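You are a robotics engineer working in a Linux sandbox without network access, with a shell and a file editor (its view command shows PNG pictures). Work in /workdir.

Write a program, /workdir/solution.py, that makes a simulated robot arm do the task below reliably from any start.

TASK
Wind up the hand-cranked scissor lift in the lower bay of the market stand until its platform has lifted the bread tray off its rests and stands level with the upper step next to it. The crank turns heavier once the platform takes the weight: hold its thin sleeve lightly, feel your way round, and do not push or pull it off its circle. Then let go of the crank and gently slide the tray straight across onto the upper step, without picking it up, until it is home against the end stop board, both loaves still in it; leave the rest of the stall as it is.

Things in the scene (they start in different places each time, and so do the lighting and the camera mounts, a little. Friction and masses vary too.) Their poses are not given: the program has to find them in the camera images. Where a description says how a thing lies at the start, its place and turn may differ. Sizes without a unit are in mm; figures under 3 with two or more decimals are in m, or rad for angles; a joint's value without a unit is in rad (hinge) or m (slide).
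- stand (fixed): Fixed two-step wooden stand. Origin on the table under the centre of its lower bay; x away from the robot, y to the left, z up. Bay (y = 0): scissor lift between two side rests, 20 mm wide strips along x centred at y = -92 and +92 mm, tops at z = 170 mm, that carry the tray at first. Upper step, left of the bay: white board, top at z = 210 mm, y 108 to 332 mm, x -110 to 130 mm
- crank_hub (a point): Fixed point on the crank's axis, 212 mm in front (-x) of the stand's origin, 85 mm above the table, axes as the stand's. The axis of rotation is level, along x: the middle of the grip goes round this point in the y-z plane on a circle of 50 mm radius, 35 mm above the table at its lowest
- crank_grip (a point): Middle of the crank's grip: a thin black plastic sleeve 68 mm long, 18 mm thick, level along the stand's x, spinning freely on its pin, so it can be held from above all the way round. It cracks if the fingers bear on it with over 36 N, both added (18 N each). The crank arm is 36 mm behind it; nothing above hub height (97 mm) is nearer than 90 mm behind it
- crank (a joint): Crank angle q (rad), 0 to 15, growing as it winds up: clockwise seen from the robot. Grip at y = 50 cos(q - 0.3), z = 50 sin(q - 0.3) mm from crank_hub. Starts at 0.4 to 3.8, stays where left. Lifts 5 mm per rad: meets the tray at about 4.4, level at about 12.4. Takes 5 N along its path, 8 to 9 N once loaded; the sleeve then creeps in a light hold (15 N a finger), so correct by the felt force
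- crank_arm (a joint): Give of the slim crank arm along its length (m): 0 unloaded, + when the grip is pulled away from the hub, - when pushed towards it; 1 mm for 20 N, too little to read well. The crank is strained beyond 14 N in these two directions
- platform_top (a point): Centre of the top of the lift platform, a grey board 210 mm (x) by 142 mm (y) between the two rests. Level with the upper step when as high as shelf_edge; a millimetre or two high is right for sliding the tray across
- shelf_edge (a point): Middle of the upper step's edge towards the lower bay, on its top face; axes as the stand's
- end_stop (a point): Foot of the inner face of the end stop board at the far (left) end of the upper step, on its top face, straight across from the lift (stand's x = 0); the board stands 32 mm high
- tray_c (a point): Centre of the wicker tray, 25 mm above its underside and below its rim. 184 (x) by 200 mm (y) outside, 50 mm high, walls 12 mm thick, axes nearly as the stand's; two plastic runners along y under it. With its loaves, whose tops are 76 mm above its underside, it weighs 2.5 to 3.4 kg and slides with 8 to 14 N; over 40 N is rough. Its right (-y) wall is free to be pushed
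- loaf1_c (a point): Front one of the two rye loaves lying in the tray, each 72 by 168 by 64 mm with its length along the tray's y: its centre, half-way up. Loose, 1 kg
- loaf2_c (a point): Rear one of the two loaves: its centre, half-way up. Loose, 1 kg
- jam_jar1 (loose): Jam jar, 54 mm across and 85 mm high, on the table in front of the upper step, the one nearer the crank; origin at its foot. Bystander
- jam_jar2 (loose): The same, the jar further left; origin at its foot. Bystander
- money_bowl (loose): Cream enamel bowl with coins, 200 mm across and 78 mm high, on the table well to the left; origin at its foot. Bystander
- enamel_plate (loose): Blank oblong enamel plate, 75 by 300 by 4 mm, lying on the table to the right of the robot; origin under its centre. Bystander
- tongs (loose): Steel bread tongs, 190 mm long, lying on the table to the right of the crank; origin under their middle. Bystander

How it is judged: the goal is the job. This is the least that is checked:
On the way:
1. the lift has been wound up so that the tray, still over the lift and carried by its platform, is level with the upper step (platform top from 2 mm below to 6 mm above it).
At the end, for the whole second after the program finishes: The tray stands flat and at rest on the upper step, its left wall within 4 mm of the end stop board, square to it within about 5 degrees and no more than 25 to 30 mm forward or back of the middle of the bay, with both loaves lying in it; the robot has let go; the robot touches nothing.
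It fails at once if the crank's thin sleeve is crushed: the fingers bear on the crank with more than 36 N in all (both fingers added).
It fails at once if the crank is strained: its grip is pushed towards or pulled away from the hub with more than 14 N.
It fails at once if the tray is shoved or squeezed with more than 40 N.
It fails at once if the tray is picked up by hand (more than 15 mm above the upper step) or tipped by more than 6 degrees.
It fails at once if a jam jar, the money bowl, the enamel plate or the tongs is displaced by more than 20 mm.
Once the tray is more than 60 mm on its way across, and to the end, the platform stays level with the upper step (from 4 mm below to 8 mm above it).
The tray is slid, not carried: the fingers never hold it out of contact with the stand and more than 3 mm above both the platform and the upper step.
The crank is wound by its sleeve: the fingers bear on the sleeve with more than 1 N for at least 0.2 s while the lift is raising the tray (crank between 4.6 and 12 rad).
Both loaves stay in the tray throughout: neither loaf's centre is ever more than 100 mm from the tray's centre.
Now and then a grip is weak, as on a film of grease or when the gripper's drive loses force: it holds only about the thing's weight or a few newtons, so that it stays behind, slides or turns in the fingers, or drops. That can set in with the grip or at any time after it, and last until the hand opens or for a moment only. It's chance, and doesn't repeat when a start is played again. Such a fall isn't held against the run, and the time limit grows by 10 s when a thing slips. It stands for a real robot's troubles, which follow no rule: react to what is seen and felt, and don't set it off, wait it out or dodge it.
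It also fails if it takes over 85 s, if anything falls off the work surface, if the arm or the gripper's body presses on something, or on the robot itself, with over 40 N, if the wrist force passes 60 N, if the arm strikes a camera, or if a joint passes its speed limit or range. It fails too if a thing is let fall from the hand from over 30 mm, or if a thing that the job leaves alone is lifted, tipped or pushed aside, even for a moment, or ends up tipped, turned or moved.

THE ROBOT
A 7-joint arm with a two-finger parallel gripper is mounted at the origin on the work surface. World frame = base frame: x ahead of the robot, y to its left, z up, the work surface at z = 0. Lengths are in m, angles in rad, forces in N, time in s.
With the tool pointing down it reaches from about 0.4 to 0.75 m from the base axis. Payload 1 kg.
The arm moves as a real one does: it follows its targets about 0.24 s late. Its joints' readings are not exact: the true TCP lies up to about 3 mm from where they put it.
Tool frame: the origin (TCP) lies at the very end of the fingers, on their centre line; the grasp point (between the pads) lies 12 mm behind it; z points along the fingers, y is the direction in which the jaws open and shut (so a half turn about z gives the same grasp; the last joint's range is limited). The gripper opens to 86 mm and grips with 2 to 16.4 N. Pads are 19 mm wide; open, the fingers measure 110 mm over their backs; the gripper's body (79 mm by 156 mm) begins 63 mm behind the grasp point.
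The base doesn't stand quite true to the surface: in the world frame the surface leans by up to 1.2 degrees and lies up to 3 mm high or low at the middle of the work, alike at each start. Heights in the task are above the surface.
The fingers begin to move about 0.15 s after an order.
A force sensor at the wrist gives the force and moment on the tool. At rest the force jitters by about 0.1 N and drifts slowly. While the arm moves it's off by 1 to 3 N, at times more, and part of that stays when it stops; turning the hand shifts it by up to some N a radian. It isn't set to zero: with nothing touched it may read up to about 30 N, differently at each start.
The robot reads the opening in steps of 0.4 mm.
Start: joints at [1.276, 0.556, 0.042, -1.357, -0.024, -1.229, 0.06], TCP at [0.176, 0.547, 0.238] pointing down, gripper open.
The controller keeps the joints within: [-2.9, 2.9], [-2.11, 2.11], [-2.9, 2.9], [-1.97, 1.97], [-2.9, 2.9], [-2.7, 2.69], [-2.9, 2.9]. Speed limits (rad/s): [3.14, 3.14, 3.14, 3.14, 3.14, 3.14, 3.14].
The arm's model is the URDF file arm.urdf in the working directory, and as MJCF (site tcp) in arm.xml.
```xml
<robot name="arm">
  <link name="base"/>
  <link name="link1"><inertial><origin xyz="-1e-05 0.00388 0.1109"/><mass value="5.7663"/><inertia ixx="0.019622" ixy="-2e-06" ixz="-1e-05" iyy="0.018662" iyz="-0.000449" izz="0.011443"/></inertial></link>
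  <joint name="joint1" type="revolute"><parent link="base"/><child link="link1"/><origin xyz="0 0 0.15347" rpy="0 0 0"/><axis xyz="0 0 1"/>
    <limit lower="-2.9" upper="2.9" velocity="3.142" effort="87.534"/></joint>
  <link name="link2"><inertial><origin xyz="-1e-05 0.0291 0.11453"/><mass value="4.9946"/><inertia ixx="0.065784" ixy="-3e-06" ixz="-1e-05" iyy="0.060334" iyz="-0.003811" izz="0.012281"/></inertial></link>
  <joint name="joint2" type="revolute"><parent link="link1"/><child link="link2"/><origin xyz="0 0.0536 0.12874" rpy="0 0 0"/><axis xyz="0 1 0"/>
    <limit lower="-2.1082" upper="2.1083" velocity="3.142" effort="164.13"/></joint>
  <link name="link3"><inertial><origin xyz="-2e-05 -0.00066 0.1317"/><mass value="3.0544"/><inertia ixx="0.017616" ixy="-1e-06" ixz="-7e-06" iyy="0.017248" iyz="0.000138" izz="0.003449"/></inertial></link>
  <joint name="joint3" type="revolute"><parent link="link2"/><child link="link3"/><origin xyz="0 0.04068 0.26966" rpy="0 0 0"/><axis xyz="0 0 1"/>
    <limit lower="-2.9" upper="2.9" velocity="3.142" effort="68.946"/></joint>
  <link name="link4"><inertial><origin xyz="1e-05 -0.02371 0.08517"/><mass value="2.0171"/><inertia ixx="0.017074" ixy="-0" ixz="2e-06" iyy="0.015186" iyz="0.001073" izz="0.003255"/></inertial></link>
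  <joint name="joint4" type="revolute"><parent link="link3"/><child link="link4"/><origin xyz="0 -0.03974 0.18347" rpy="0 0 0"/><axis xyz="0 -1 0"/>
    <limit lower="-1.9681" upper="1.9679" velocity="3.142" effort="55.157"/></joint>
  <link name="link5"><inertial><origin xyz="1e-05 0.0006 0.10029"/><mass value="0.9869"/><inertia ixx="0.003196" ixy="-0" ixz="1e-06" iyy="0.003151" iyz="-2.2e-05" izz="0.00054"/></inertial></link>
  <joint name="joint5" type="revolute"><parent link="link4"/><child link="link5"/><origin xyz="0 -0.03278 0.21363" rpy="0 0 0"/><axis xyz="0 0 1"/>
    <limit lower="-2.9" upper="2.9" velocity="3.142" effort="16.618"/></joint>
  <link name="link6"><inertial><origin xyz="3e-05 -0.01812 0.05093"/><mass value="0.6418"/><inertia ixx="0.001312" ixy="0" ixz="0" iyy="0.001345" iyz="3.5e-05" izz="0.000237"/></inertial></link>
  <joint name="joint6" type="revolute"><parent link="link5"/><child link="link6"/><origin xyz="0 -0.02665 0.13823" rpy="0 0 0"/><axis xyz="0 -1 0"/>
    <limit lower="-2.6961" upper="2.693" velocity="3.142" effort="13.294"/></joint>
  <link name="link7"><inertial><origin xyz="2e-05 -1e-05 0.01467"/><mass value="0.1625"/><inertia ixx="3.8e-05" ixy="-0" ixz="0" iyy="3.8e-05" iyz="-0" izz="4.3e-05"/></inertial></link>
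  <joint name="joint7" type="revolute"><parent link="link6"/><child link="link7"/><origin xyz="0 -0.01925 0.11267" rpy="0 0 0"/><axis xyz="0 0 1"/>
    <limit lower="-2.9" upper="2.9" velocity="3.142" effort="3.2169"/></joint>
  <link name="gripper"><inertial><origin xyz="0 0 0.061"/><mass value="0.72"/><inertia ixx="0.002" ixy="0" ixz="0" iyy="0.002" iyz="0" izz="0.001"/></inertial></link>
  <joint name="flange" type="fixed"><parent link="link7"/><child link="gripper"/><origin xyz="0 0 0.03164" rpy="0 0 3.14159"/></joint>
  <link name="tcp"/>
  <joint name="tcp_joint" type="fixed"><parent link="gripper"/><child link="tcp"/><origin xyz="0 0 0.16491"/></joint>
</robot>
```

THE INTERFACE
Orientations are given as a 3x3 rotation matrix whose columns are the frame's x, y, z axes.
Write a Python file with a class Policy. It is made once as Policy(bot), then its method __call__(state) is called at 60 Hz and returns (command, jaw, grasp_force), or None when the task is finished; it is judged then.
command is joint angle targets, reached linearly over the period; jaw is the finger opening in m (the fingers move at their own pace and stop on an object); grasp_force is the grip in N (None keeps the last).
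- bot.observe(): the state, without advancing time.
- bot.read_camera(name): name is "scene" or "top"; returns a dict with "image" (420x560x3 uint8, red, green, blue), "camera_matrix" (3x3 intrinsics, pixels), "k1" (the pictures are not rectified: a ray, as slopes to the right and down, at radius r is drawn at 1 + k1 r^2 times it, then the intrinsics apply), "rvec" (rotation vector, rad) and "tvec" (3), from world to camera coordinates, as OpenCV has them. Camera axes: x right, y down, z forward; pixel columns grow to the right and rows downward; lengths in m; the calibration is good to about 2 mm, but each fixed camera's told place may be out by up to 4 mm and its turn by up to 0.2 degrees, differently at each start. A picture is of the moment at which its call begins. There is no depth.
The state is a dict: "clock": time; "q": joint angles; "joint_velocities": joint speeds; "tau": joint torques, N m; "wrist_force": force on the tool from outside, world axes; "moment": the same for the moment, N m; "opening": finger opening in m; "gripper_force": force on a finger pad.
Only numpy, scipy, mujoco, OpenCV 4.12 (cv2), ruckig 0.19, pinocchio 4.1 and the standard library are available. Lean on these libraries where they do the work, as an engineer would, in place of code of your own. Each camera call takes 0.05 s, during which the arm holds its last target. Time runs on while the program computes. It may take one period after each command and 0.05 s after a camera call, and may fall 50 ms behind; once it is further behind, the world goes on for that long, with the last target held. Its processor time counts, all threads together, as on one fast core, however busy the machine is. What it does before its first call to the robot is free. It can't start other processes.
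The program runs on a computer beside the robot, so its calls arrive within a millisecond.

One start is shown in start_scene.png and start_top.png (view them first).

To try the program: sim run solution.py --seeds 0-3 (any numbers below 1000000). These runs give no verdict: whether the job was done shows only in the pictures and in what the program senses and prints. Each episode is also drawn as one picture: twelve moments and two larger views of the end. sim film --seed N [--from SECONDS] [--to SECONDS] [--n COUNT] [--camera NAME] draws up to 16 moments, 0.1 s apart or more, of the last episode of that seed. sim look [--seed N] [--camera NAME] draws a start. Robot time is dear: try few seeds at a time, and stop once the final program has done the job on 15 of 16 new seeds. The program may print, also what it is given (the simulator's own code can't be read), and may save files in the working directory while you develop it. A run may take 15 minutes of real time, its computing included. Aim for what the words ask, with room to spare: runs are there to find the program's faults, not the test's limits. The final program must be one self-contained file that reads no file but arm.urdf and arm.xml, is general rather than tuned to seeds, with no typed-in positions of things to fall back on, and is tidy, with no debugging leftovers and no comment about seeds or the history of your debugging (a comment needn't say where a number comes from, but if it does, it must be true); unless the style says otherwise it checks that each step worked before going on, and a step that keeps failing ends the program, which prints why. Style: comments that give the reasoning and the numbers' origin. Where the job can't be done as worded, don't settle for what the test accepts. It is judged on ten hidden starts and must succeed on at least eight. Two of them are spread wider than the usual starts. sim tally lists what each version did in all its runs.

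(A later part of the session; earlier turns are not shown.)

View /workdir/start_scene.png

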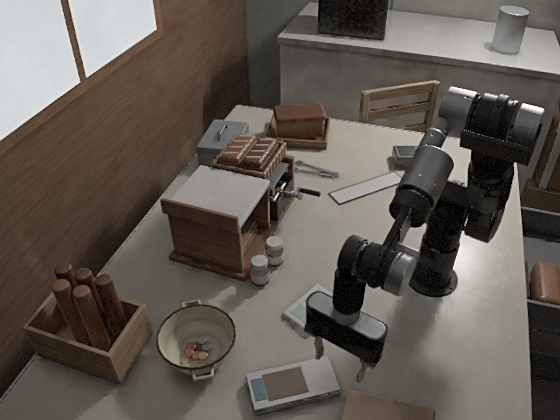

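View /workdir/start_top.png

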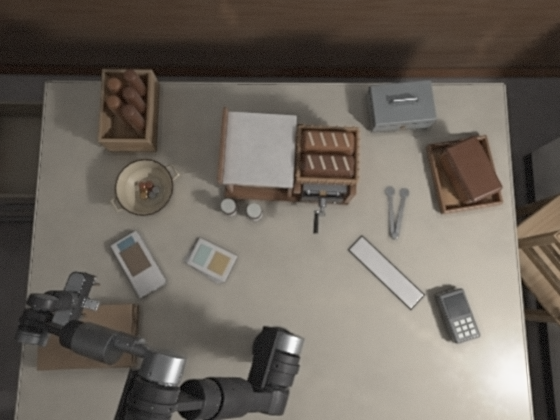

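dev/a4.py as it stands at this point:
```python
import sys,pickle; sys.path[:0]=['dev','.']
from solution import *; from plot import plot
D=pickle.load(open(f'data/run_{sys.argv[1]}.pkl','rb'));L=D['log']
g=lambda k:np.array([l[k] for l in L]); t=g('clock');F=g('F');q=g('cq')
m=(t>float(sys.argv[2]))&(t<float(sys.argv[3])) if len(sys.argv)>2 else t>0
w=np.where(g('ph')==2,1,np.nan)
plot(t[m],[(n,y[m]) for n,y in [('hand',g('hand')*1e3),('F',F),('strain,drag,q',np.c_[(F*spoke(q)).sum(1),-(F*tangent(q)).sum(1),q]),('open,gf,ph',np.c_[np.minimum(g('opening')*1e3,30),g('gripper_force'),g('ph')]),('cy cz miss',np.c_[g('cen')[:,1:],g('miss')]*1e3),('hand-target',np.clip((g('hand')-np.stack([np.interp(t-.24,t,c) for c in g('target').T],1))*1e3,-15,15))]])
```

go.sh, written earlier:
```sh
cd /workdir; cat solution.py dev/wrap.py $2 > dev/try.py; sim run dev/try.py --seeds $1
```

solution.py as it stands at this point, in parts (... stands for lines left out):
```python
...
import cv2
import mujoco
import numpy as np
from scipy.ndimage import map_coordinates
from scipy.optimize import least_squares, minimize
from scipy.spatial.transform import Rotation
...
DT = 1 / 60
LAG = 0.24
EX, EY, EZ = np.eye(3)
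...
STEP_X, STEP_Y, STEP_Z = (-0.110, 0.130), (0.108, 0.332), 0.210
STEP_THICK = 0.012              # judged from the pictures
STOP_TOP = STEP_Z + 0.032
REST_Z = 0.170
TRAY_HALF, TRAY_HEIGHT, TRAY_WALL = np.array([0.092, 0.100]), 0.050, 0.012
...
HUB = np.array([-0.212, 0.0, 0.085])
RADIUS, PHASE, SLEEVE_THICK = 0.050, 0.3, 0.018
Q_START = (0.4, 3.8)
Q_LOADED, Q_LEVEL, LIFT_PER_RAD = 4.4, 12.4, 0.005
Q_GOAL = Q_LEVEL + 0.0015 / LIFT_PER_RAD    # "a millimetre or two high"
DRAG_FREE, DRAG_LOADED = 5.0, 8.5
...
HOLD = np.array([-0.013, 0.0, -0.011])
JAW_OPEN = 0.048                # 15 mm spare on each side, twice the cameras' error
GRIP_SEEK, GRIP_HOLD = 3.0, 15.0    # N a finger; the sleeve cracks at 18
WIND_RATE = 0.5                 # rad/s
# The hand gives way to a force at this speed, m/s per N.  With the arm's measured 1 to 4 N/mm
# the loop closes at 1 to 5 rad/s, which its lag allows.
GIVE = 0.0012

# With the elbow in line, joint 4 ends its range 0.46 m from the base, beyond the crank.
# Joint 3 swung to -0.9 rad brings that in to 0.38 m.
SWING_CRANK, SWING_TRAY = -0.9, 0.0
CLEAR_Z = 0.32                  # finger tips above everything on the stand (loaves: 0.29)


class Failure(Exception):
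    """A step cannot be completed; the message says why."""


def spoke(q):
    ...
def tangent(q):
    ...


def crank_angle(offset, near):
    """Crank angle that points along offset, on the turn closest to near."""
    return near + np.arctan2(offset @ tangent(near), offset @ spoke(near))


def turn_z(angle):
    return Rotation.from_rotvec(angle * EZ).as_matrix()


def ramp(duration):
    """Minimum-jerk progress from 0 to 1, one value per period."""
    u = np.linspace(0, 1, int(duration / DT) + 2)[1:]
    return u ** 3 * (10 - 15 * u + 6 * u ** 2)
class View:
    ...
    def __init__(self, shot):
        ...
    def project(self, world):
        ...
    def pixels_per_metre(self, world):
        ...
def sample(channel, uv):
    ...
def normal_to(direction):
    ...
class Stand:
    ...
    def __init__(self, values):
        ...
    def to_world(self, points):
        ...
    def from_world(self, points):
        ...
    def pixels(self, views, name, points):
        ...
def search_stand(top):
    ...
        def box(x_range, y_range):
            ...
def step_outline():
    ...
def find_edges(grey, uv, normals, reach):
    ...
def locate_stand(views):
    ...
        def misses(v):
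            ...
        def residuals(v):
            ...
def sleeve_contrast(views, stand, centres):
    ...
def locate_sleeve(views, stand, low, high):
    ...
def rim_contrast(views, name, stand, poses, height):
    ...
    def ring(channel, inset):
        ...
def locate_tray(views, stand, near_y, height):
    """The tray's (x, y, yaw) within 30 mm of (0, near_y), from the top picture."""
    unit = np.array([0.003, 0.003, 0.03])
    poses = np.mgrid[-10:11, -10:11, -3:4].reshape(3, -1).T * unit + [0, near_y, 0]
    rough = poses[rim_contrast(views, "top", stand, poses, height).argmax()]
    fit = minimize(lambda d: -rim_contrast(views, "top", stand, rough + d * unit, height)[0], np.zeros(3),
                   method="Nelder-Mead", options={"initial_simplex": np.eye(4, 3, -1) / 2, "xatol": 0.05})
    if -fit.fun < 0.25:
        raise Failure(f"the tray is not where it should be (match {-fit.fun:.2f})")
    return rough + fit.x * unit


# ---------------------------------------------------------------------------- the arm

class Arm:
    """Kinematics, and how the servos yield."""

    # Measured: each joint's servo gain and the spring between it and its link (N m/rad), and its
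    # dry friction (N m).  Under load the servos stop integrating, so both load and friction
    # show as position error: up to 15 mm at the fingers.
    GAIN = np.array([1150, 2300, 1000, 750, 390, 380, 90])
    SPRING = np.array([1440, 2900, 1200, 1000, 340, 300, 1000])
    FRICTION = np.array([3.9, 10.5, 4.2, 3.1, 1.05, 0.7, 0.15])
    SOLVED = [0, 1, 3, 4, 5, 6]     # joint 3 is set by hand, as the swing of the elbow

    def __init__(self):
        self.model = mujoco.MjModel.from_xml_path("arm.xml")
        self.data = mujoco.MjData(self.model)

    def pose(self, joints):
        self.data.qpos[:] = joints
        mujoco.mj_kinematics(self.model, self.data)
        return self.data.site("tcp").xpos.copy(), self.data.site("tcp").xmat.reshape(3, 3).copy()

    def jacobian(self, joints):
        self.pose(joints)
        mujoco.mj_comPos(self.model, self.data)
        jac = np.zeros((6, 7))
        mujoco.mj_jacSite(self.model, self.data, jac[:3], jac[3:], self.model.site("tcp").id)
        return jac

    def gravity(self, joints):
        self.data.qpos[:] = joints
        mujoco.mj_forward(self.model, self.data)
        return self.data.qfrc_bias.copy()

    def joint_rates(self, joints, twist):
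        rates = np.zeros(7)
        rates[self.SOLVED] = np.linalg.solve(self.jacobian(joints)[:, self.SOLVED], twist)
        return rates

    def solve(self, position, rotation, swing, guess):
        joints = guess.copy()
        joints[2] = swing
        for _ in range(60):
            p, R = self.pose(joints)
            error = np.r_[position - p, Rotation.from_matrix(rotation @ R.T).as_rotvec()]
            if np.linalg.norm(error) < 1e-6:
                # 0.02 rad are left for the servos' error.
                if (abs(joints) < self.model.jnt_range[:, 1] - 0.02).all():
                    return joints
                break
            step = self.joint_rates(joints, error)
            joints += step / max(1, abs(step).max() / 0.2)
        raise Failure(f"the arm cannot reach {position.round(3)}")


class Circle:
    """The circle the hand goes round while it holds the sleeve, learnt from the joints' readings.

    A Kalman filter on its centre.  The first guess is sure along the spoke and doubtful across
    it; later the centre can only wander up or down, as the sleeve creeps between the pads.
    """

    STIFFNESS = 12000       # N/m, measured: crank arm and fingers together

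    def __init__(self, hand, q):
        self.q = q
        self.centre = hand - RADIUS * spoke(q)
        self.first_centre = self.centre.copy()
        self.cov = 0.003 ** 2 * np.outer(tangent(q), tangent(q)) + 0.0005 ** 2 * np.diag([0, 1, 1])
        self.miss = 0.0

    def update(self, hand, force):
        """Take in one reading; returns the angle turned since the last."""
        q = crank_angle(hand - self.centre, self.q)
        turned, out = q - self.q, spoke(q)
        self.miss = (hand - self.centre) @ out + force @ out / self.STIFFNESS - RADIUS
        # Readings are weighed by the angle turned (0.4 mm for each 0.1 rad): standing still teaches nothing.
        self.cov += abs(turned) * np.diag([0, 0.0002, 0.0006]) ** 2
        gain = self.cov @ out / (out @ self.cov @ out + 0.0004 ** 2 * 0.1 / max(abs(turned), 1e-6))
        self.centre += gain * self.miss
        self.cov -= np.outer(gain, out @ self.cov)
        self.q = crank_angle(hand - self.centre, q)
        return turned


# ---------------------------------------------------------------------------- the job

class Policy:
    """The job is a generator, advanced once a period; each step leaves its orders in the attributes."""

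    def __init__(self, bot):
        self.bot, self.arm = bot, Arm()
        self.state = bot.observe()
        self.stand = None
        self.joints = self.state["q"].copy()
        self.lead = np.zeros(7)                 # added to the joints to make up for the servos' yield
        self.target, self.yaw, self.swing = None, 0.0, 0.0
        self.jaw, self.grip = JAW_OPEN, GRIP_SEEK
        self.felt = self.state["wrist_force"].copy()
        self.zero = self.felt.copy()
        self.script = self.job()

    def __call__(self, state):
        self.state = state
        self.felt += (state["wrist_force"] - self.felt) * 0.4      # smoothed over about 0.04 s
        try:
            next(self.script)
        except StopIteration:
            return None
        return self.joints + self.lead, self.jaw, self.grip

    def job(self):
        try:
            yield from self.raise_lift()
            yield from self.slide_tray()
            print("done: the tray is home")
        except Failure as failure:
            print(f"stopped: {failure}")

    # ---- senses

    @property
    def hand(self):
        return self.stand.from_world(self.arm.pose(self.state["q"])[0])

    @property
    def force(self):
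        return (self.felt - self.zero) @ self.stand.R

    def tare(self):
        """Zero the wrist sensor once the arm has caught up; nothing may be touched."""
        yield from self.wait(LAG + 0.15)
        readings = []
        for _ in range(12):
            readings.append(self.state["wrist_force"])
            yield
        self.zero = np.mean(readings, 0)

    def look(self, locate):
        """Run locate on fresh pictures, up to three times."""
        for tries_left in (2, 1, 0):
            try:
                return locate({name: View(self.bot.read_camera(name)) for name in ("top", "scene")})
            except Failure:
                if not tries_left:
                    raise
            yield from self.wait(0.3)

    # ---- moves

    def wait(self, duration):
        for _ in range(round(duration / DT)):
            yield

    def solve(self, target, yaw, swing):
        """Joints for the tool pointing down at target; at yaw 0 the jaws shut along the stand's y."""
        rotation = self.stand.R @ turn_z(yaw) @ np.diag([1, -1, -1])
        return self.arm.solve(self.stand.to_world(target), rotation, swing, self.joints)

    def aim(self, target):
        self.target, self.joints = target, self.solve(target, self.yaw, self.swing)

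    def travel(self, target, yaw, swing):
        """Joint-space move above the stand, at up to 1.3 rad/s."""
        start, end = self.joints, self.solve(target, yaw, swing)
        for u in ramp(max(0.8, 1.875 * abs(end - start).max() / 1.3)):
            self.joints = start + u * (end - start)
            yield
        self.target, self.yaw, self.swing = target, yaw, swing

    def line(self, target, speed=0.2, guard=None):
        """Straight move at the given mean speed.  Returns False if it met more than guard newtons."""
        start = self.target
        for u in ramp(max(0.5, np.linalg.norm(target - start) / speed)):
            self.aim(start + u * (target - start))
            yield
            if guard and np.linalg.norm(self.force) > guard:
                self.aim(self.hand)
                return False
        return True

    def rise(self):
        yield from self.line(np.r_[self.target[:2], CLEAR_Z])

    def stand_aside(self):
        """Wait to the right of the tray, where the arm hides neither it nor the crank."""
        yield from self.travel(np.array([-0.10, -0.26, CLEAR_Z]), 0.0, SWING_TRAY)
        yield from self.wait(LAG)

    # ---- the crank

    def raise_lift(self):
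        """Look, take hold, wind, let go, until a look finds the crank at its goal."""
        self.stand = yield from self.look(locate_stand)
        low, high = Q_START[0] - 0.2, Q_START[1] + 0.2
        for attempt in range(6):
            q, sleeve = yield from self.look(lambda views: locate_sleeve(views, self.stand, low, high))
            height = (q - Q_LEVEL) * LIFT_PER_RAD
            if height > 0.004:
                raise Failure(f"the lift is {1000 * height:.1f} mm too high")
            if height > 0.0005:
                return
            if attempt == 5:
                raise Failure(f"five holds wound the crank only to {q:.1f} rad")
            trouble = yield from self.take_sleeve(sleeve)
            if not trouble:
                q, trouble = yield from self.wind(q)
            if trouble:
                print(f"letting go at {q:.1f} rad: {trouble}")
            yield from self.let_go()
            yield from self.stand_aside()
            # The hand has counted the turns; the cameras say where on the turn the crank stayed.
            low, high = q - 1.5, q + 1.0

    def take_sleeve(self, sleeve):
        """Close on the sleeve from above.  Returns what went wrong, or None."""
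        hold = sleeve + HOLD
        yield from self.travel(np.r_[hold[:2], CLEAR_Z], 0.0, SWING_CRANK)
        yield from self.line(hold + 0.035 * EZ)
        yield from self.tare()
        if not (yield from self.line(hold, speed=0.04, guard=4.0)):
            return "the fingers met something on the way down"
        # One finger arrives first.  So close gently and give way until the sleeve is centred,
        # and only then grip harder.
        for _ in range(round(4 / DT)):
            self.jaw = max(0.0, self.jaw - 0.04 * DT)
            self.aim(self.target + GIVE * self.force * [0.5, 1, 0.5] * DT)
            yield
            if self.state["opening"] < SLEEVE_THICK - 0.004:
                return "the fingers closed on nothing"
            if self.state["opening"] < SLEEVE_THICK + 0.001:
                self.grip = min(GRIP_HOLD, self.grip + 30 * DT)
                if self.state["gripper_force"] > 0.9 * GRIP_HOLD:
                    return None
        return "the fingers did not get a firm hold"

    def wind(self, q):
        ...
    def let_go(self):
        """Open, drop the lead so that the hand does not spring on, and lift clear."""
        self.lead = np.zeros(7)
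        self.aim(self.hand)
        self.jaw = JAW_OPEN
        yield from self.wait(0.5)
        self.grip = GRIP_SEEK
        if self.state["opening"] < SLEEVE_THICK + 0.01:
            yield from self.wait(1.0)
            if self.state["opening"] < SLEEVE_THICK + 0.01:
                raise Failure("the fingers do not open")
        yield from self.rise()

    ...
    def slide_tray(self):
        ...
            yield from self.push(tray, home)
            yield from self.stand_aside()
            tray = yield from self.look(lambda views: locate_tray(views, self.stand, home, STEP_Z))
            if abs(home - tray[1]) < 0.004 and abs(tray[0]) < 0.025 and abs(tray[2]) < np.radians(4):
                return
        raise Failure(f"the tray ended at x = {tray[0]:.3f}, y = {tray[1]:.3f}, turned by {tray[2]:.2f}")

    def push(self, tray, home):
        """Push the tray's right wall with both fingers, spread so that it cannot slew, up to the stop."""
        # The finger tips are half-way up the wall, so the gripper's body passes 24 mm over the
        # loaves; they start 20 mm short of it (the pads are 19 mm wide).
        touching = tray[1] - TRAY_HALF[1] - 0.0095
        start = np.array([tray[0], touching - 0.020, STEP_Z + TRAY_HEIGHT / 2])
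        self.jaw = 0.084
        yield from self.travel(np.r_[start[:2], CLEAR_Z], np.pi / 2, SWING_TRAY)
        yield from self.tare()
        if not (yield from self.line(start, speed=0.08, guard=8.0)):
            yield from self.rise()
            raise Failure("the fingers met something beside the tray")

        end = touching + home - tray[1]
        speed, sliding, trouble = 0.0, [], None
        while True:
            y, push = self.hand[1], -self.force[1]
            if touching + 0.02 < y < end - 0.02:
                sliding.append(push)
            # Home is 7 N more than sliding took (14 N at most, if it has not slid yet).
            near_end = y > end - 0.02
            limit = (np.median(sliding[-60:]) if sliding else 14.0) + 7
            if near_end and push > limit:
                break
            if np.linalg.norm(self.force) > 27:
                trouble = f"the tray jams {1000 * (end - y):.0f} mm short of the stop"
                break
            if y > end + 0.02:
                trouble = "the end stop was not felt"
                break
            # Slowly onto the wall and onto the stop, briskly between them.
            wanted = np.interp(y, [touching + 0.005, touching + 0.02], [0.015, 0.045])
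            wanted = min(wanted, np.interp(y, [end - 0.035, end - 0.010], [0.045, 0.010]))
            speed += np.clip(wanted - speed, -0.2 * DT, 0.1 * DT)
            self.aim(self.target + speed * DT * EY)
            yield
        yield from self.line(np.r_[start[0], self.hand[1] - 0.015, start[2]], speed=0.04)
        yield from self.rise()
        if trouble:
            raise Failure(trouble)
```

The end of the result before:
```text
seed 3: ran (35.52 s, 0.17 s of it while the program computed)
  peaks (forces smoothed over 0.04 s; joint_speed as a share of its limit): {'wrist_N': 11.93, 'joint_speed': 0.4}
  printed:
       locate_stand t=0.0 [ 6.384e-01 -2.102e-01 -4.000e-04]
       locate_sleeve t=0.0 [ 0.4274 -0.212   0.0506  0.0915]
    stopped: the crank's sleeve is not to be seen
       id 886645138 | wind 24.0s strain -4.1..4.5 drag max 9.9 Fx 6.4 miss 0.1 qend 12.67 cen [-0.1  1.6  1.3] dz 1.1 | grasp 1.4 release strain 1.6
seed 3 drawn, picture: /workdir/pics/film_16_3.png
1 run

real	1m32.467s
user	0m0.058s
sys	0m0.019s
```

```bash
cd /workdir; python dev/a4.py 886645138; cat > dev/shots.py <<'E'
import sys,pickle,cv2,numpy as np
D=pickle.load(open(f'data/run_{sys.argv[1]}.pkl','rb'))
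S=[s for s in D['shots']]; idx=[int(a) for a in sys.argv[2:]]
cv2.imwrite('pics/z.png',np.vstack([np.hstack([cv2.resize(S[2*i+k][1]['image'][60:330,120:460,::-1],None,fx=2.8,fy=2.8,interpolation=cv2.INTER_CUBIC) for k in (0,1)]) for i in idx]))
E
python dev/shots.py 886645138 2 4
```

View /workdir/pics/p.png

View /workdir/pics/z.png

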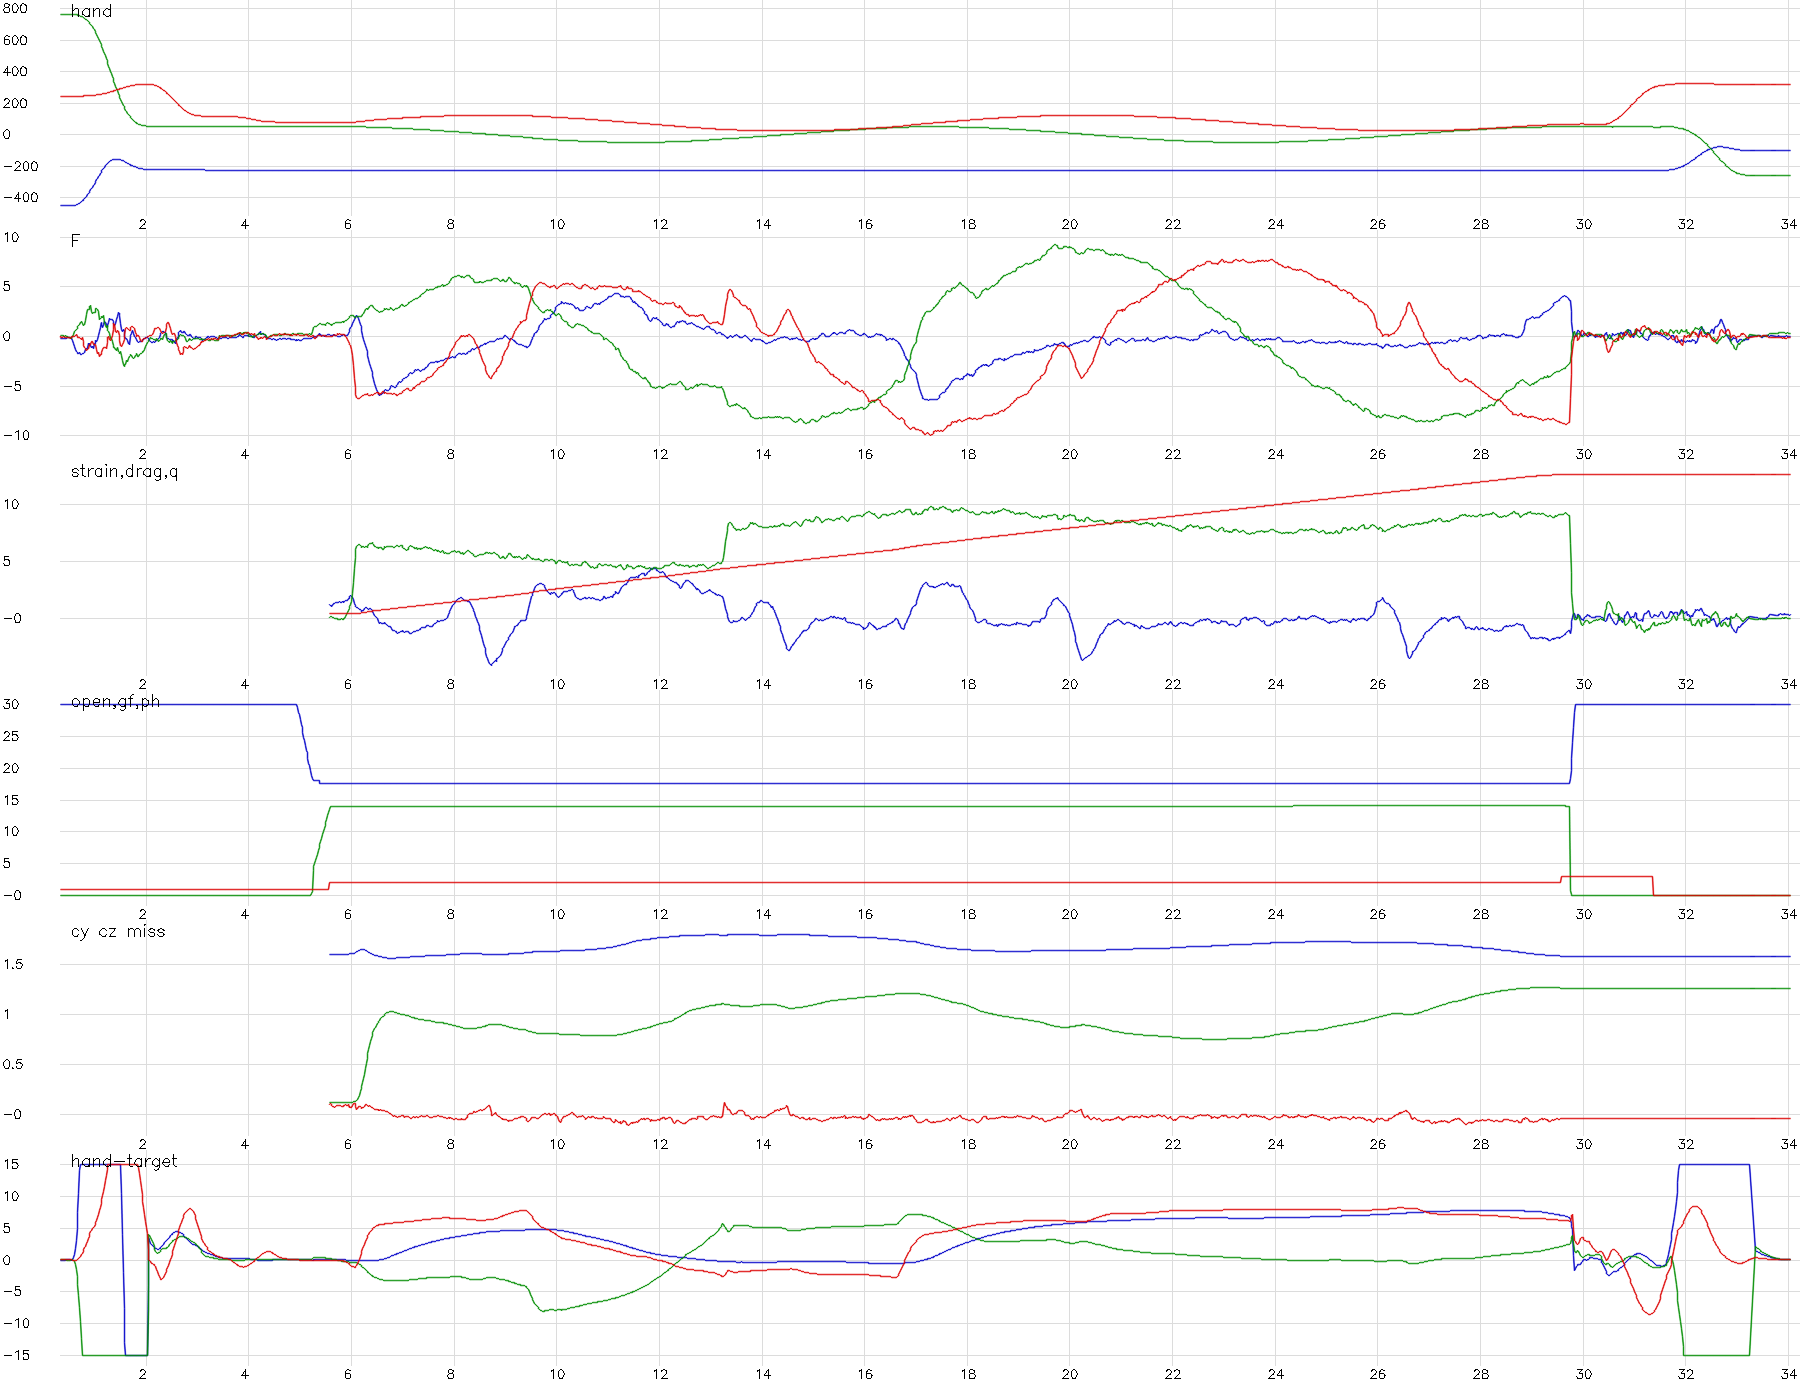

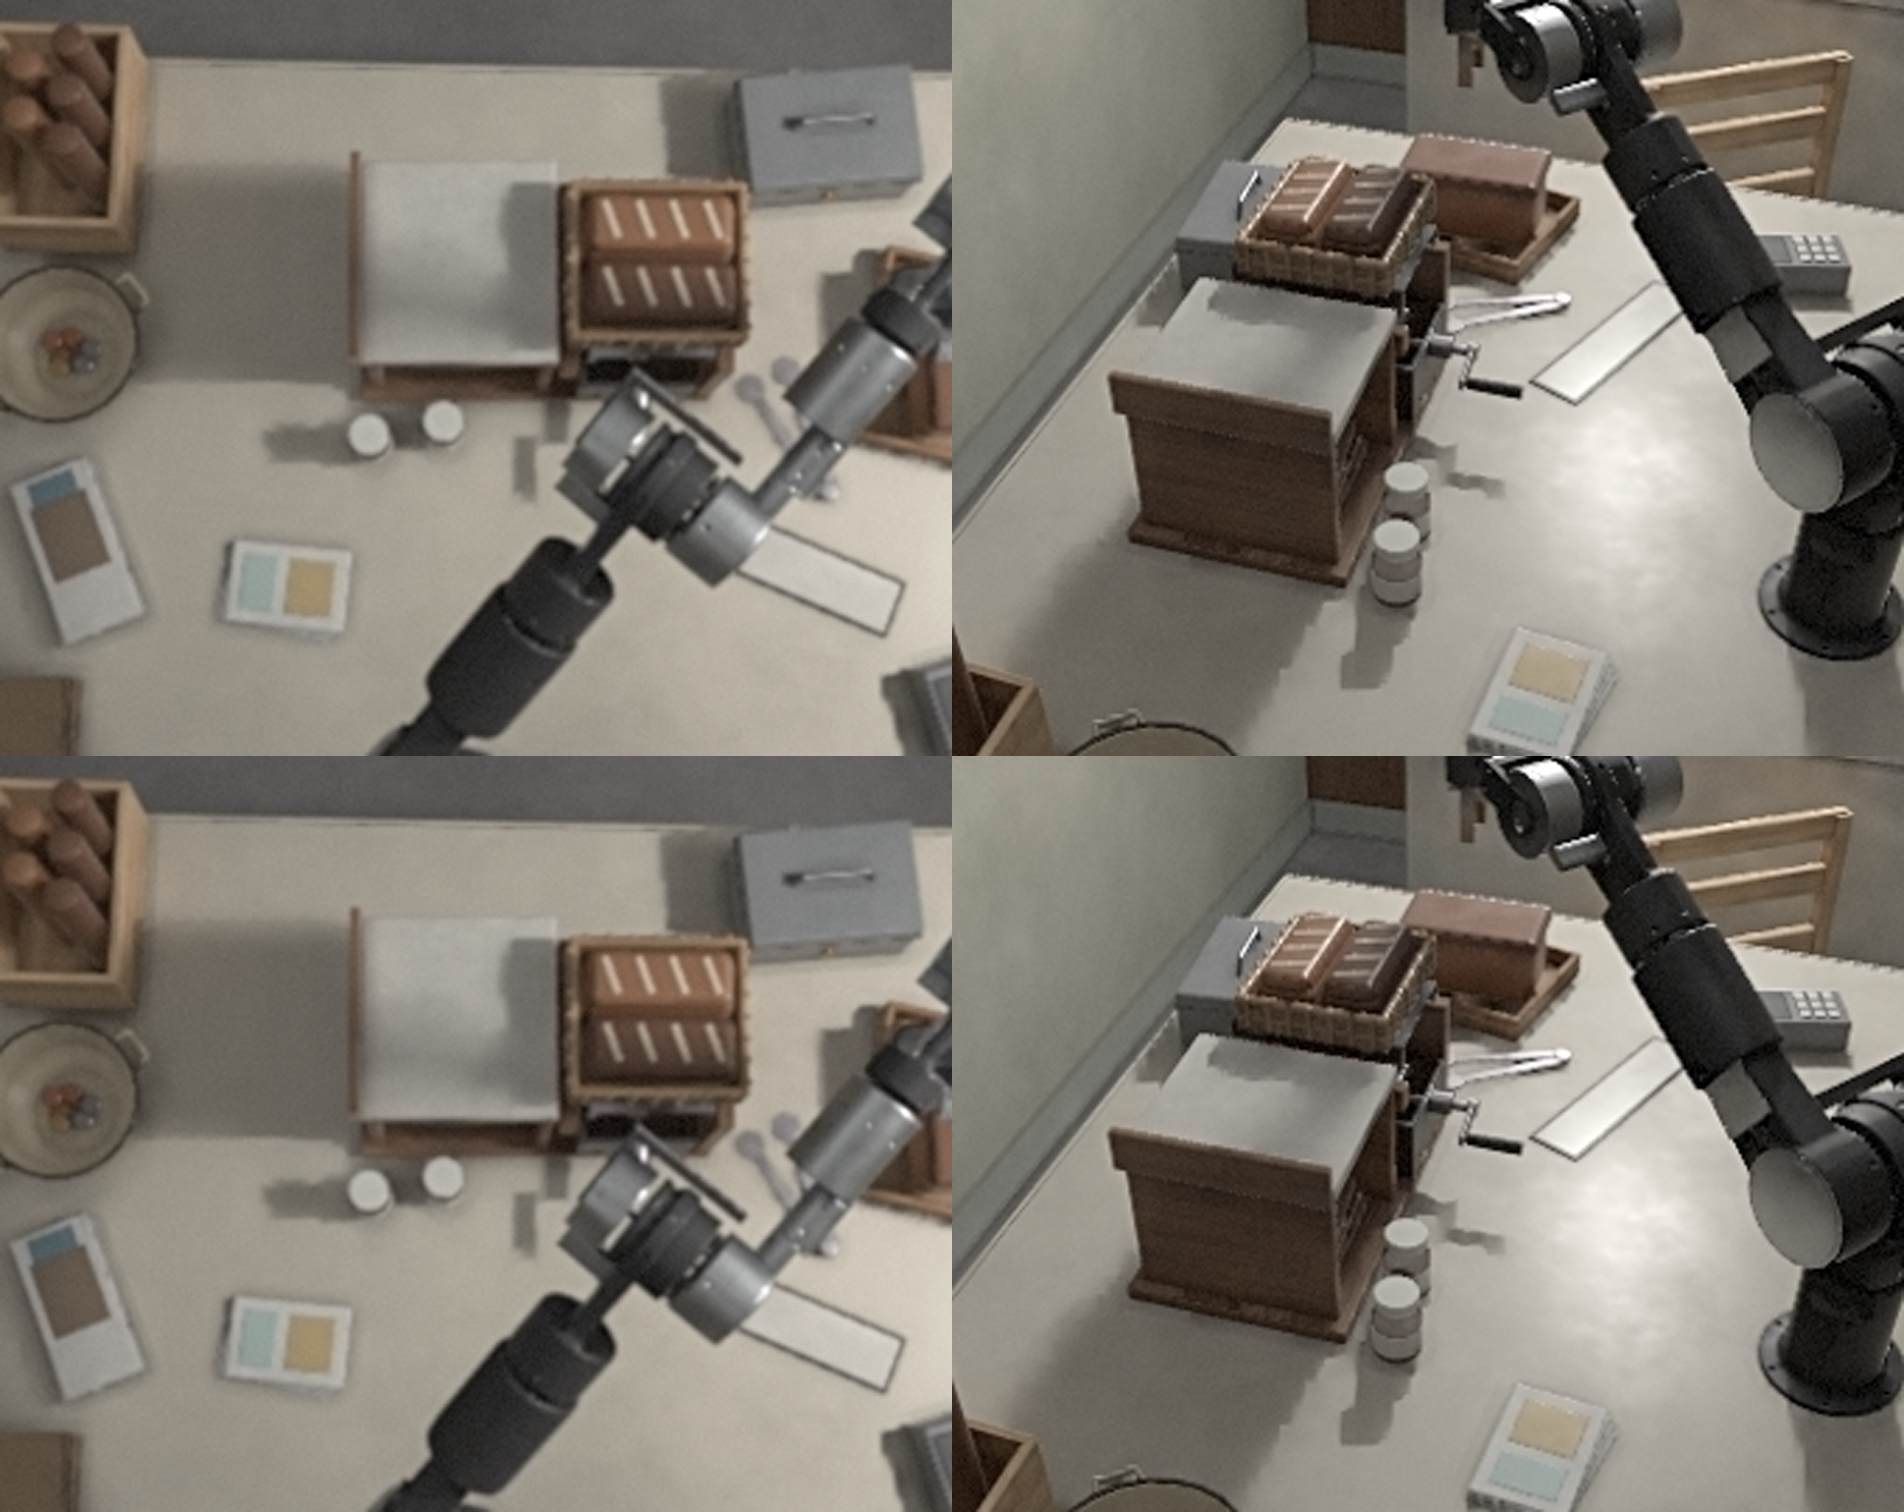

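```bash
cd /workdir; cat > dev/geo.py <<'E'
import sys; sys.path[:0]=['.']
from solution import *
import itertools
A=Arm()
def pts(q):
    A.pose(q); X=np.r_[A.data.xpos[2:],A.data.site_xpos]
    return np.concatenate([np.linspace(a,b,8) for a,b in zip(X[:-1],X[1:])])
def clear(P,c,t):
    d=(t-c)/np.linalg.norm(t-c); return np.linalg.norm(np.cross(P-c,d),axis=1).min()
g=np.array([-.3,.4,0,-1.5,0,-1.2,-.3])
for loc,sw in itertools.product([(-.1,-.26),(-.2,-.3),(-.25,-.3),(-.25,-.35),(-.25,-.25)],(0,.5,.9)):
    w=9;bad=0
    for x,y,yaw in itertools.product((.6,.7),(-.3,-.1,.08),(-.25,0,.25)):
        S=Stand(np.array([x,y,0,0,0,yaw,0,0,0,0]))
        try:q=A.solve(S.to_world(np.r_[loc,.32]),S.R@np.diag([1,-1,-1]),sw,g)
        except Failure: bad+=1;continue
        P=pts(q)
        for t in [(-.25,-.06,.085),(-.18,-.06,.085),(-.25,.06,.085),(-.1,-.11,.26)]:
            w=min(w,clear(P,np.array([.21,.02,1.7]),S.to_world(np.array(t))))
    print(loc,sw,round(w,3),bad)
for sw in (0,.4,.8):
  for lean in (0,5,10,15):
    for z in (.235,.28):
        r=.6;q=np.array([-.4,.7,sw,-1,0,-1.3,1]);last=None
        while True:
            try: q=A.solve(np.array([r*.88,-r*.475,z]),Rotation.from_rotvec([0,-np.radians(lean),0]).as_matrix()@turn_z(-np.pi/2)@np.diag([1,-1,-1]),sw,q)
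            except Failure: break
            if q[3]>-.5:break
            last=q;r+=.002
        print(sw,lean,z,round(r,3),last.round(2))
E
python dev/geo.py
```

```text
(-0.1, -0.26) 0 0.013 6
(-0.1, -0.26) 0.5 0.05 6
(-0.1, -0.26) 0.9 0.098 6
(-0.2, -0.3) 0 0.049 4
(-0.2, -0.3) 0.5 0.078 3
(-0.2, -0.3) 0.9 0.121 4
(-0.25, -0.3) 0 0.074 3
(-0.25, -0.3) 0.5 0.127 4
(-0.25, -0.3) 0.9 0.149 4
(-0.25, -0.35) 0 0.078 5
(-0.25, -0.35) 0.5 0.132 6
(-0.25, -0.35) 0.9 0.172 6
(-0.25, -0.25) 0 0.067 2
(-0.25, -0.25) 0.5 0.111 3
(-0.25, -0.25) 0.9 0.078 2
0 0 0.235 0.736 [-0.46  1.    0.   -0.51  0.   -1.62  1.11]
0 0 0.28 0.718 [-0.46  0.94  0.   -0.52 -0.   -1.68  1.11]
0 5 0.235 0.76 [-0.48  1.01  0.   -0.51  0.04 -1.55  1.09]
0 5 0.28 0.742 [-0.48  0.94  0.   -0.51  0.04 -1.61  1.09]
0 10 0.235 0.784 [-0.5   1.01  0.   -0.51  0.08 -1.47  1.07]
0 10 0.28 0.766 [-0.5   0.94  0.   -0.51  0.08 -1.53  1.08]
0 15 0.235 0.808 [-0.51  1.01  0.   -0.51  0.13 -1.39  1.05]
0 15 0.28 0.79 [-0.51  0.95  0.   -0.52  0.13 -1.45  1.06]
0.4 0 0.235 0.75 [-0.56  0.99  0.4  -0.51 -0.33 -1.68  1.2 ]
0.4 0 0.28 0.732 [-0.56  0.92  0.4  -0.52 -0.32 -1.73  1.2 ]
0.4 5 0.235 0.774 [-0.58  0.99  0.4  -0.51 -0.3  -1.6   1.19]
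0.4 5 0.28 0.756 [-0.58  0.93  0.4  -0.51 -0.29 -1.65  1.19]
0.4 10 0.235 0.798 [-0.59  0.99  0.4  -0.51 -0.27 -1.51  1.17]
0.4 10 0.28 0.78 [-0.6   0.93  0.4  -0.52 -0.25 -1.57  1.17]
0.4 15 0.235 0.822 [-0.61  1.    0.4  -0.51 -0.23 -1.43  1.15]
0.4 15 0.28 0.804 [-0.62  0.93  0.4  -0.52 -0.22 -1.48  1.16]
0.8 0 0.235 0.762 [-0.66  1.    0.8  -0.52 -0.66 -1.75  1.28]
0.8 0 0.28 0.744 [-0.67  0.94  0.8  -0.53 -0.64 -1.8   1.28]
0.8 5 0.235 0.786 [-0.68  1.    0.8  -0.52 -0.64 -1.67  1.26]
0.8 5 0.28 0.768 [-0.69  0.94  0.8  -0.53 -0.61 -1.72  1.27]
0.8 10 0.235 0.81 [-0.7   1.01  0.8  -0.52 -0.61 -1.58  1.25]
0.8 10 0.28 0.794 [-0.7   0.95  0.8  -0.5  -0.59 -1.64  1.25]
0.8 15 0.235 0.834 [-0.71  1.01  0.8  -0.52 -0.58 -1.49  1.23]
0.8 15 0.28 0.818 [-0.72  0.95  0.8  -0.52 -0.56 -1.55  1.24]
```

```bash
cd /workdir; python - <<'E'
s=open('solution.py').read()
def rep(a,b):
    global s
    assert s.count(a)==1,a
    s=s.replace(a,b)
rep('''# Joint 3 swung to -0.9 rad brings that in to 0.38 m.
SWING_CRANK, SWING_TRAY = -0.9, 0.0
''','''# Joint 3 swung to -0.9 rad brings that in to 0.38 m; swung the other way it adds reach.
SWING_NEAR, SWING_FAR = -0.9, 0.4
''')
rep('''def turn_z(angle):
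    return Rotation.from_rotvec(angle * EZ).as_matrix()
''','''def pointing_down(yaw=0.0, lean=0.0):
    """Tool axes.  At yaw 0 the jaws shut along y; lean tips the wrist back towards the robot."""
    return Rotation.from_euler("xzy", [np.pi, yaw, -lean]).as_matrix()
''')
rep("self.target, self.yaw, self.swing = None, 0.0, 0.0","self.target = self.tool = self.swing = None")
a=s.index("    def solve(self, target, yaw, swing):"); b=s.index("    def line(")
s=s[:a]+'''    def solve(self, target, tool, swing):
        return self.arm.solve(self.stand.to_world(target), self.stand.R @ tool, swing, self.joints)

    def aim(self, target):
        self.target, self.joints = target, self.solve(target, self.tool, self.swing)

    def travel(self, target, tool, swing):
        """Joint-space move through free air, at up to 1.5 rad/s (a ramp peaks at 1.875 times its mean)."""
        start, end = self.joints, self.solve(target, tool, swing)
        for u in ramp(max(0.6, 1.875 * abs(end - start).max() / 1.5)):
            self.joints = start + u * (end - start)
            yield
        self.target, self.tool, self.swing = target, tool, swing

'''+s[b:]
a=s.index("    def rise(self):"); b=s.index("    # ---- the crank")
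s=s[:a]+'''    def stand_aside(self):
        """Wait 0.6 rad to the right of the crank, where the arm hides neither it nor the tray."""
        x, y, _ = self.stand.to_world(HUB)
        bearing = np.arctan2(y, x) - 0.6
        world = np.array([0.52 * np.cos(bearing), 0.52 * np.sin(bearing), CLEAR_Z])
        yield from self.travel(self.stand.from_world(world), self.tool, SWING_FAR)
        yield from self.wait(LAG)

'''+s[b:]
rep('''        self.stand = yield from self.look(locate_stand)
''','')
rep('''            yield from self.raise_lift()
''','''            self.stand = yield from self.look(locate_stand)
            yield from self.raise_lift()
''')
rep('''        yield from self.travel(np.r_[hold[:2], CLEAR_Z], 0.0, SWING_CRANK)
''','''        if self.hand[2] < CLEAR_Z - 0.02:
            tool = self.stand.R.T @ self.arm.pose(self.joints)[1]
            yield from self.travel(np.r_[self.hand[:2], CLEAR_Z], tool, self.joints[2])
        self.jaw = JAW_OPEN
        yield from self.travel(np.r_[hold[:2], CLEAR_Z], pointing_down(), SWING_NEAR)
''')
rep('''if self.state["gripper_force"] > 0.9 * GRIP_HOLD:''','''if self.grip == GRIP_HOLD and self.state["gripper_force"] > 0.9 * GRIP_HOLD:''')
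rep('''                raise Failure("the fingers do not open")
        yield from self.rise()''','''                raise Failure("the fingers do not open")
        yield from self.line(np.r_[self.target[:2], CLEAR_Z])''')
rep('''        self.jaw = 0.084
        yield from self.travel(np.r_[start[:2], CLEAR_Z], np.pi / 2, SWING_TRAY)
        yield from self.tare()
        if not (yield from self.line(start, speed=0.08, guard=8.0)):
            yield from self.rise()
''','''        end = touching + home - tray[1]
        away = np.array([0, -0.025, 0.040])
        tool = self.pushing_tool([start, start + away, np.r_[start[0], end, start[2]] + away])
        self.jaw = 0.084
        yield from self.travel(start + away, tool, SWING_FAR)
        yield from self.tare()
        if not (yield from self.line(start, speed=0.06, guard=8.0)):
            yield from self.line(start + away)
''')
rep('''        end = touching + home - tray[1]
        speed,''','''        speed,''')
rep('''        yield from self.rise()
        if trouble:''','''        yield from self.line(self.target + away, speed=0.08)
        if trouble:''')
rep('''    def push(self''','''    def pushing_tool(self, points):
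        """Jaws along x, leaning back just enough to reach the points with the elbow still bent."""
        for lean in np.radians(np.arange(0, 15, 2)):
            tool = pointing_down(-np.pi / 2, lean)
            try:
                if all(self.solve(point, tool, SWING_FAR)[3] < -0.45 for point in points):
                    return tool
            except Failure:
                continue
        raise Failure("the tray is out of reach")

    def push(self''')
open('solution.py','w').write(s)
E
cat > dev/geo2.py <<'E'
exec(open('dev/geo.py').read().split("g=np.array")[0])
class B:
    def observe(s): return dict(q=np.array([1.276,0.556,0.042,-1.357,-0.024,-1.229,0.06]),wrist_force=np.zeros(3))
for x,y,yaw in itertools.product((.6,.65,.7),(-.28,-.1,.06),(-.22,.22)):
    P=Policy(B()); S=P.stand=Stand(np.array([x,y,0,0,0,yaw,0,0,0,0])); o=[]
    try:
        for q in np.arange(0,6.3,.5): list(P.travel(HUB+HOLD+RADIUS*spoke(q),pointing_down(),SWING_NEAR))
    except Failure as e: o.append(str(e))
    try:
        list(P.travel(HUB+[0,0,.235],pointing_down(),SWING_NEAR)); list(P.stand_aside())
        Q=pts(P.joints); o.append(round(min(clear(Q,np.array([.21,.02,1.7]),S.to_world(np.array(t))) for t in [(-.25,-.06,.085),(-.18,-.06,.085),(-.25,.06,.085),(-.1,-.11,.26)]),3))
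        st=np.array([0,-.13,.235]);aw=np.array([0,-.025,.04]); tool=P.pushing_tool([st,st+aw,st+aw+[0,.252,0]]); o.append(round(np.degrees(np.arcsin(tool[0,2]))))
        def path(g):
            R=np.array([S.from_world(A.pose(P.joints)[0]) for _ in g]); return R
        R=path(P.travel(st+aw,tool,SWING_FAR)); m=R[:,0]>-.17; o.append(('maxy',R[m,1].max().round(3)))
        list(P.line(st));list(P.line(st+[0,.252,0]));list(P.line(P.target+aw)); R=path(P.stand_aside()); o.append((R[:,2].min().round(3),R[:,1].max().round(3),P.joints.round(1)))
    except Failure as e: o.append(str(e))
    print(x,y,yaw,*o)
E
python dev/geo2.py; sh dev/go.sh 3,6
```

```text
0.6 -0.28 -0.22 0.174 0 ('maxy', np.float64(-0.155)) (np.float64(0.275), np.float64(0.097), array([-1.4,  0.3,  0.4, -1.5, -0.1, -1.4,  0.8]))
0.6 -0.28 0.22 0.211 10 ('maxy', np.float64(-0.155)) (np.float64(0.275), np.float64(0.097), array([-1.6,  0.3,  0.4, -1.5,  0. , -1.4,  0.1]))
0.6 -0.1 -0.22 0.134 0 ('maxy', np.float64(-0.155)) (np.float64(0.275), np.float64(0.097), array([-1. ,  0.3,  0.4, -1.5, -0.1, -1.4,  1.2]))
0.6 -0.1 0.22 0.16 0 ('maxy', np.float64(-0.155)) (np.float64(0.275), np.float64(0.097), array([-1.2,  0.3,  0.4, -1.5, -0.1, -1.4,  0.6]))
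0.6 0.06 -0.22 0.099 0 ('maxy', np.float64(-0.155)) (np.float64(0.275), np.float64(0.097), array([-0.6,  0.3,  0.4, -1.5, -0.1, -1.4,  1.6]))
0.6 0.06 0.22 0.124 0 ('maxy', np.float64(-0.155)) (np.float64(0.275), np.float64(0.097), array([-0.8,  0.3,  0.4, -1.5, -0.1, -1.4,  1. ]))
0.65 -0.28 -0.22 0.187 4 ('maxy', np.float64(-0.155)) (np.float64(0.275), np.float64(0.097), array([-1.4,  0.3,  0.4, -1.5, -0.1, -1.3,  0.8]))
0.65 -0.28 0.22 0.222 the tray is out of reach
0.65 -0.1 -0.22 0.15 0 ('maxy', np.float64(-0.155)) (np.float64(0.275), np.float64(0.097), array([-1. ,  0.3,  0.4, -1.5, -0.1, -1.4,  1.2]))
0.65 -0.1 0.22 0.174 0 ('maxy', np.float64(-0.155)) (np.float64(0.275), np.float64(0.097), array([-1.2,  0.3,  0.4, -1.5, -0.1, -1.4,  0.6]))
0.65 0.06 -0.22 0.124 0 ('maxy', np.float64(-0.155)) (np.float64(0.275), np.float64(0.097), array([-0.6,  0.3,  0.4, -1.5, -0.1, -1.4,  1.6]))
0.65 0.06 0.22 0.142 0 ('maxy', np.float64(-0.155)) (np.float64(0.275), np.float64(0.097), array([-0.8,  0.3,  0.4, -1.5, -0.1, -1.4,  1. ]))
0.7 -0.28 -0.22 0.201 12 ('maxy', np.float64(-0.155)) (np.float64(0.275), np.float64(0.097), array([-1.4,  0.2,  0.4, -1.6,  0.1, -1.2,  0.8]))
0.7 -0.28 0.22 0.234 the tray is out of reach
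0.7 -0.1 -0.22 0.167 0 ('maxy', np.float64(-0.155)) (np.float64(0.275), np.float64(0.097), array([-0.9,  0.3,  0.4, -1.5, -0.1, -1.4,  1.3]))
0.7 -0.1 0.22 0.189 10 ('maxy', np.float64(-0.155)) (np.float64(0.275), np.float64(0.097), array([-1.2,  0.3,  0.4, -1.5,  0. , -1.3,  0.5]))
0.7 0.06 -0.22 0.148 2 ('maxy', np.float64(-0.155)) (np.float64(0.275), np.float64(0.097), array([-0.6,  0.3,  0.4, -1.5, -0.1, -1.3,  1.6]))
0.7 0.06 0.22 0.16 2 ('maxy', np.float64(-0.155)) (np.float64(0.275), np.float64(0.097), array([-0.8,  0.3,  0.4, -1.5, -0.1, -1.3,  0.9]))
seed 3: ran (52.95 s, 0.55 s of it while the program computed)
  peaks (forces smoothed over 0.04 s; joint_speed as a share of its limit): {'wrist_N': 16.9, 'joint_speed': 0.47}
  printed:
       locate_stand t=0.0 [ 6.384e-01 -2.102e-01 -4.000e-04]
       locate_sleeve t=0.0 [ 0.4274 -0.212   0.0506  0.0915]
       locate_sleeve t=34.1 [12.6996 -0.212   0.0497  0.0766]
       locate_tray t=34.1 [-0.0012 -0.0046 -0.0073]
       locate_tray t=51.3 [-0.0048  0.2319  0.0007]
    done: the tray is home
       id 886645138 | wind 24.1s strain -3.7..4.9 drag max 10.1 Fx 6.5 miss 0.1 qend 12.67 cen [-0.   1.6  1.3] dz 1.2 | grasp 1.6 release strain 2.1 | push max 16.8 med 7.4 y 124.7
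seed 6: ran (48.33 s, 0.41 s of it while the program computed)
  peaks (forces smoothed over 0.04 s; joint_speed as a share of its limit): {'wrist_N': 15.13, 'joint_speed': 0.47}
  printed:
       locate_stand t=0.0 [ 6.511e-01 -1.297e-01 -1.000e-04]
       locate_sleeve t=0.0 [ 2.4803 -0.212  -0.0289  0.1264]
       locate_sleeve t=30.1 [12.6778 -0.212   0.0492  0.0756]
       locate_tray t=30.1 [ 0.0096 -0.0009 -0.0057]
       locate_tray t=46.8 [0.0051 0.2322 0.0029]
    done: the tray is home
       id 1147533531 | wind 20.3s strain -3.8..4.4 drag max 10.1 Fx 6.0 miss 0.2 qend 12.66 cen [-0.1 -0.2  2.8] dz 2.0 | grasp 1.7 release strain 1.3 | push max 15.1 med 6.0 y 123.0
seed 3 drawn, picture: /workdir/pics/film_18_3.png
seed 6 drawn, picture: /workdir/pics/film_18_6.png
2 run
```

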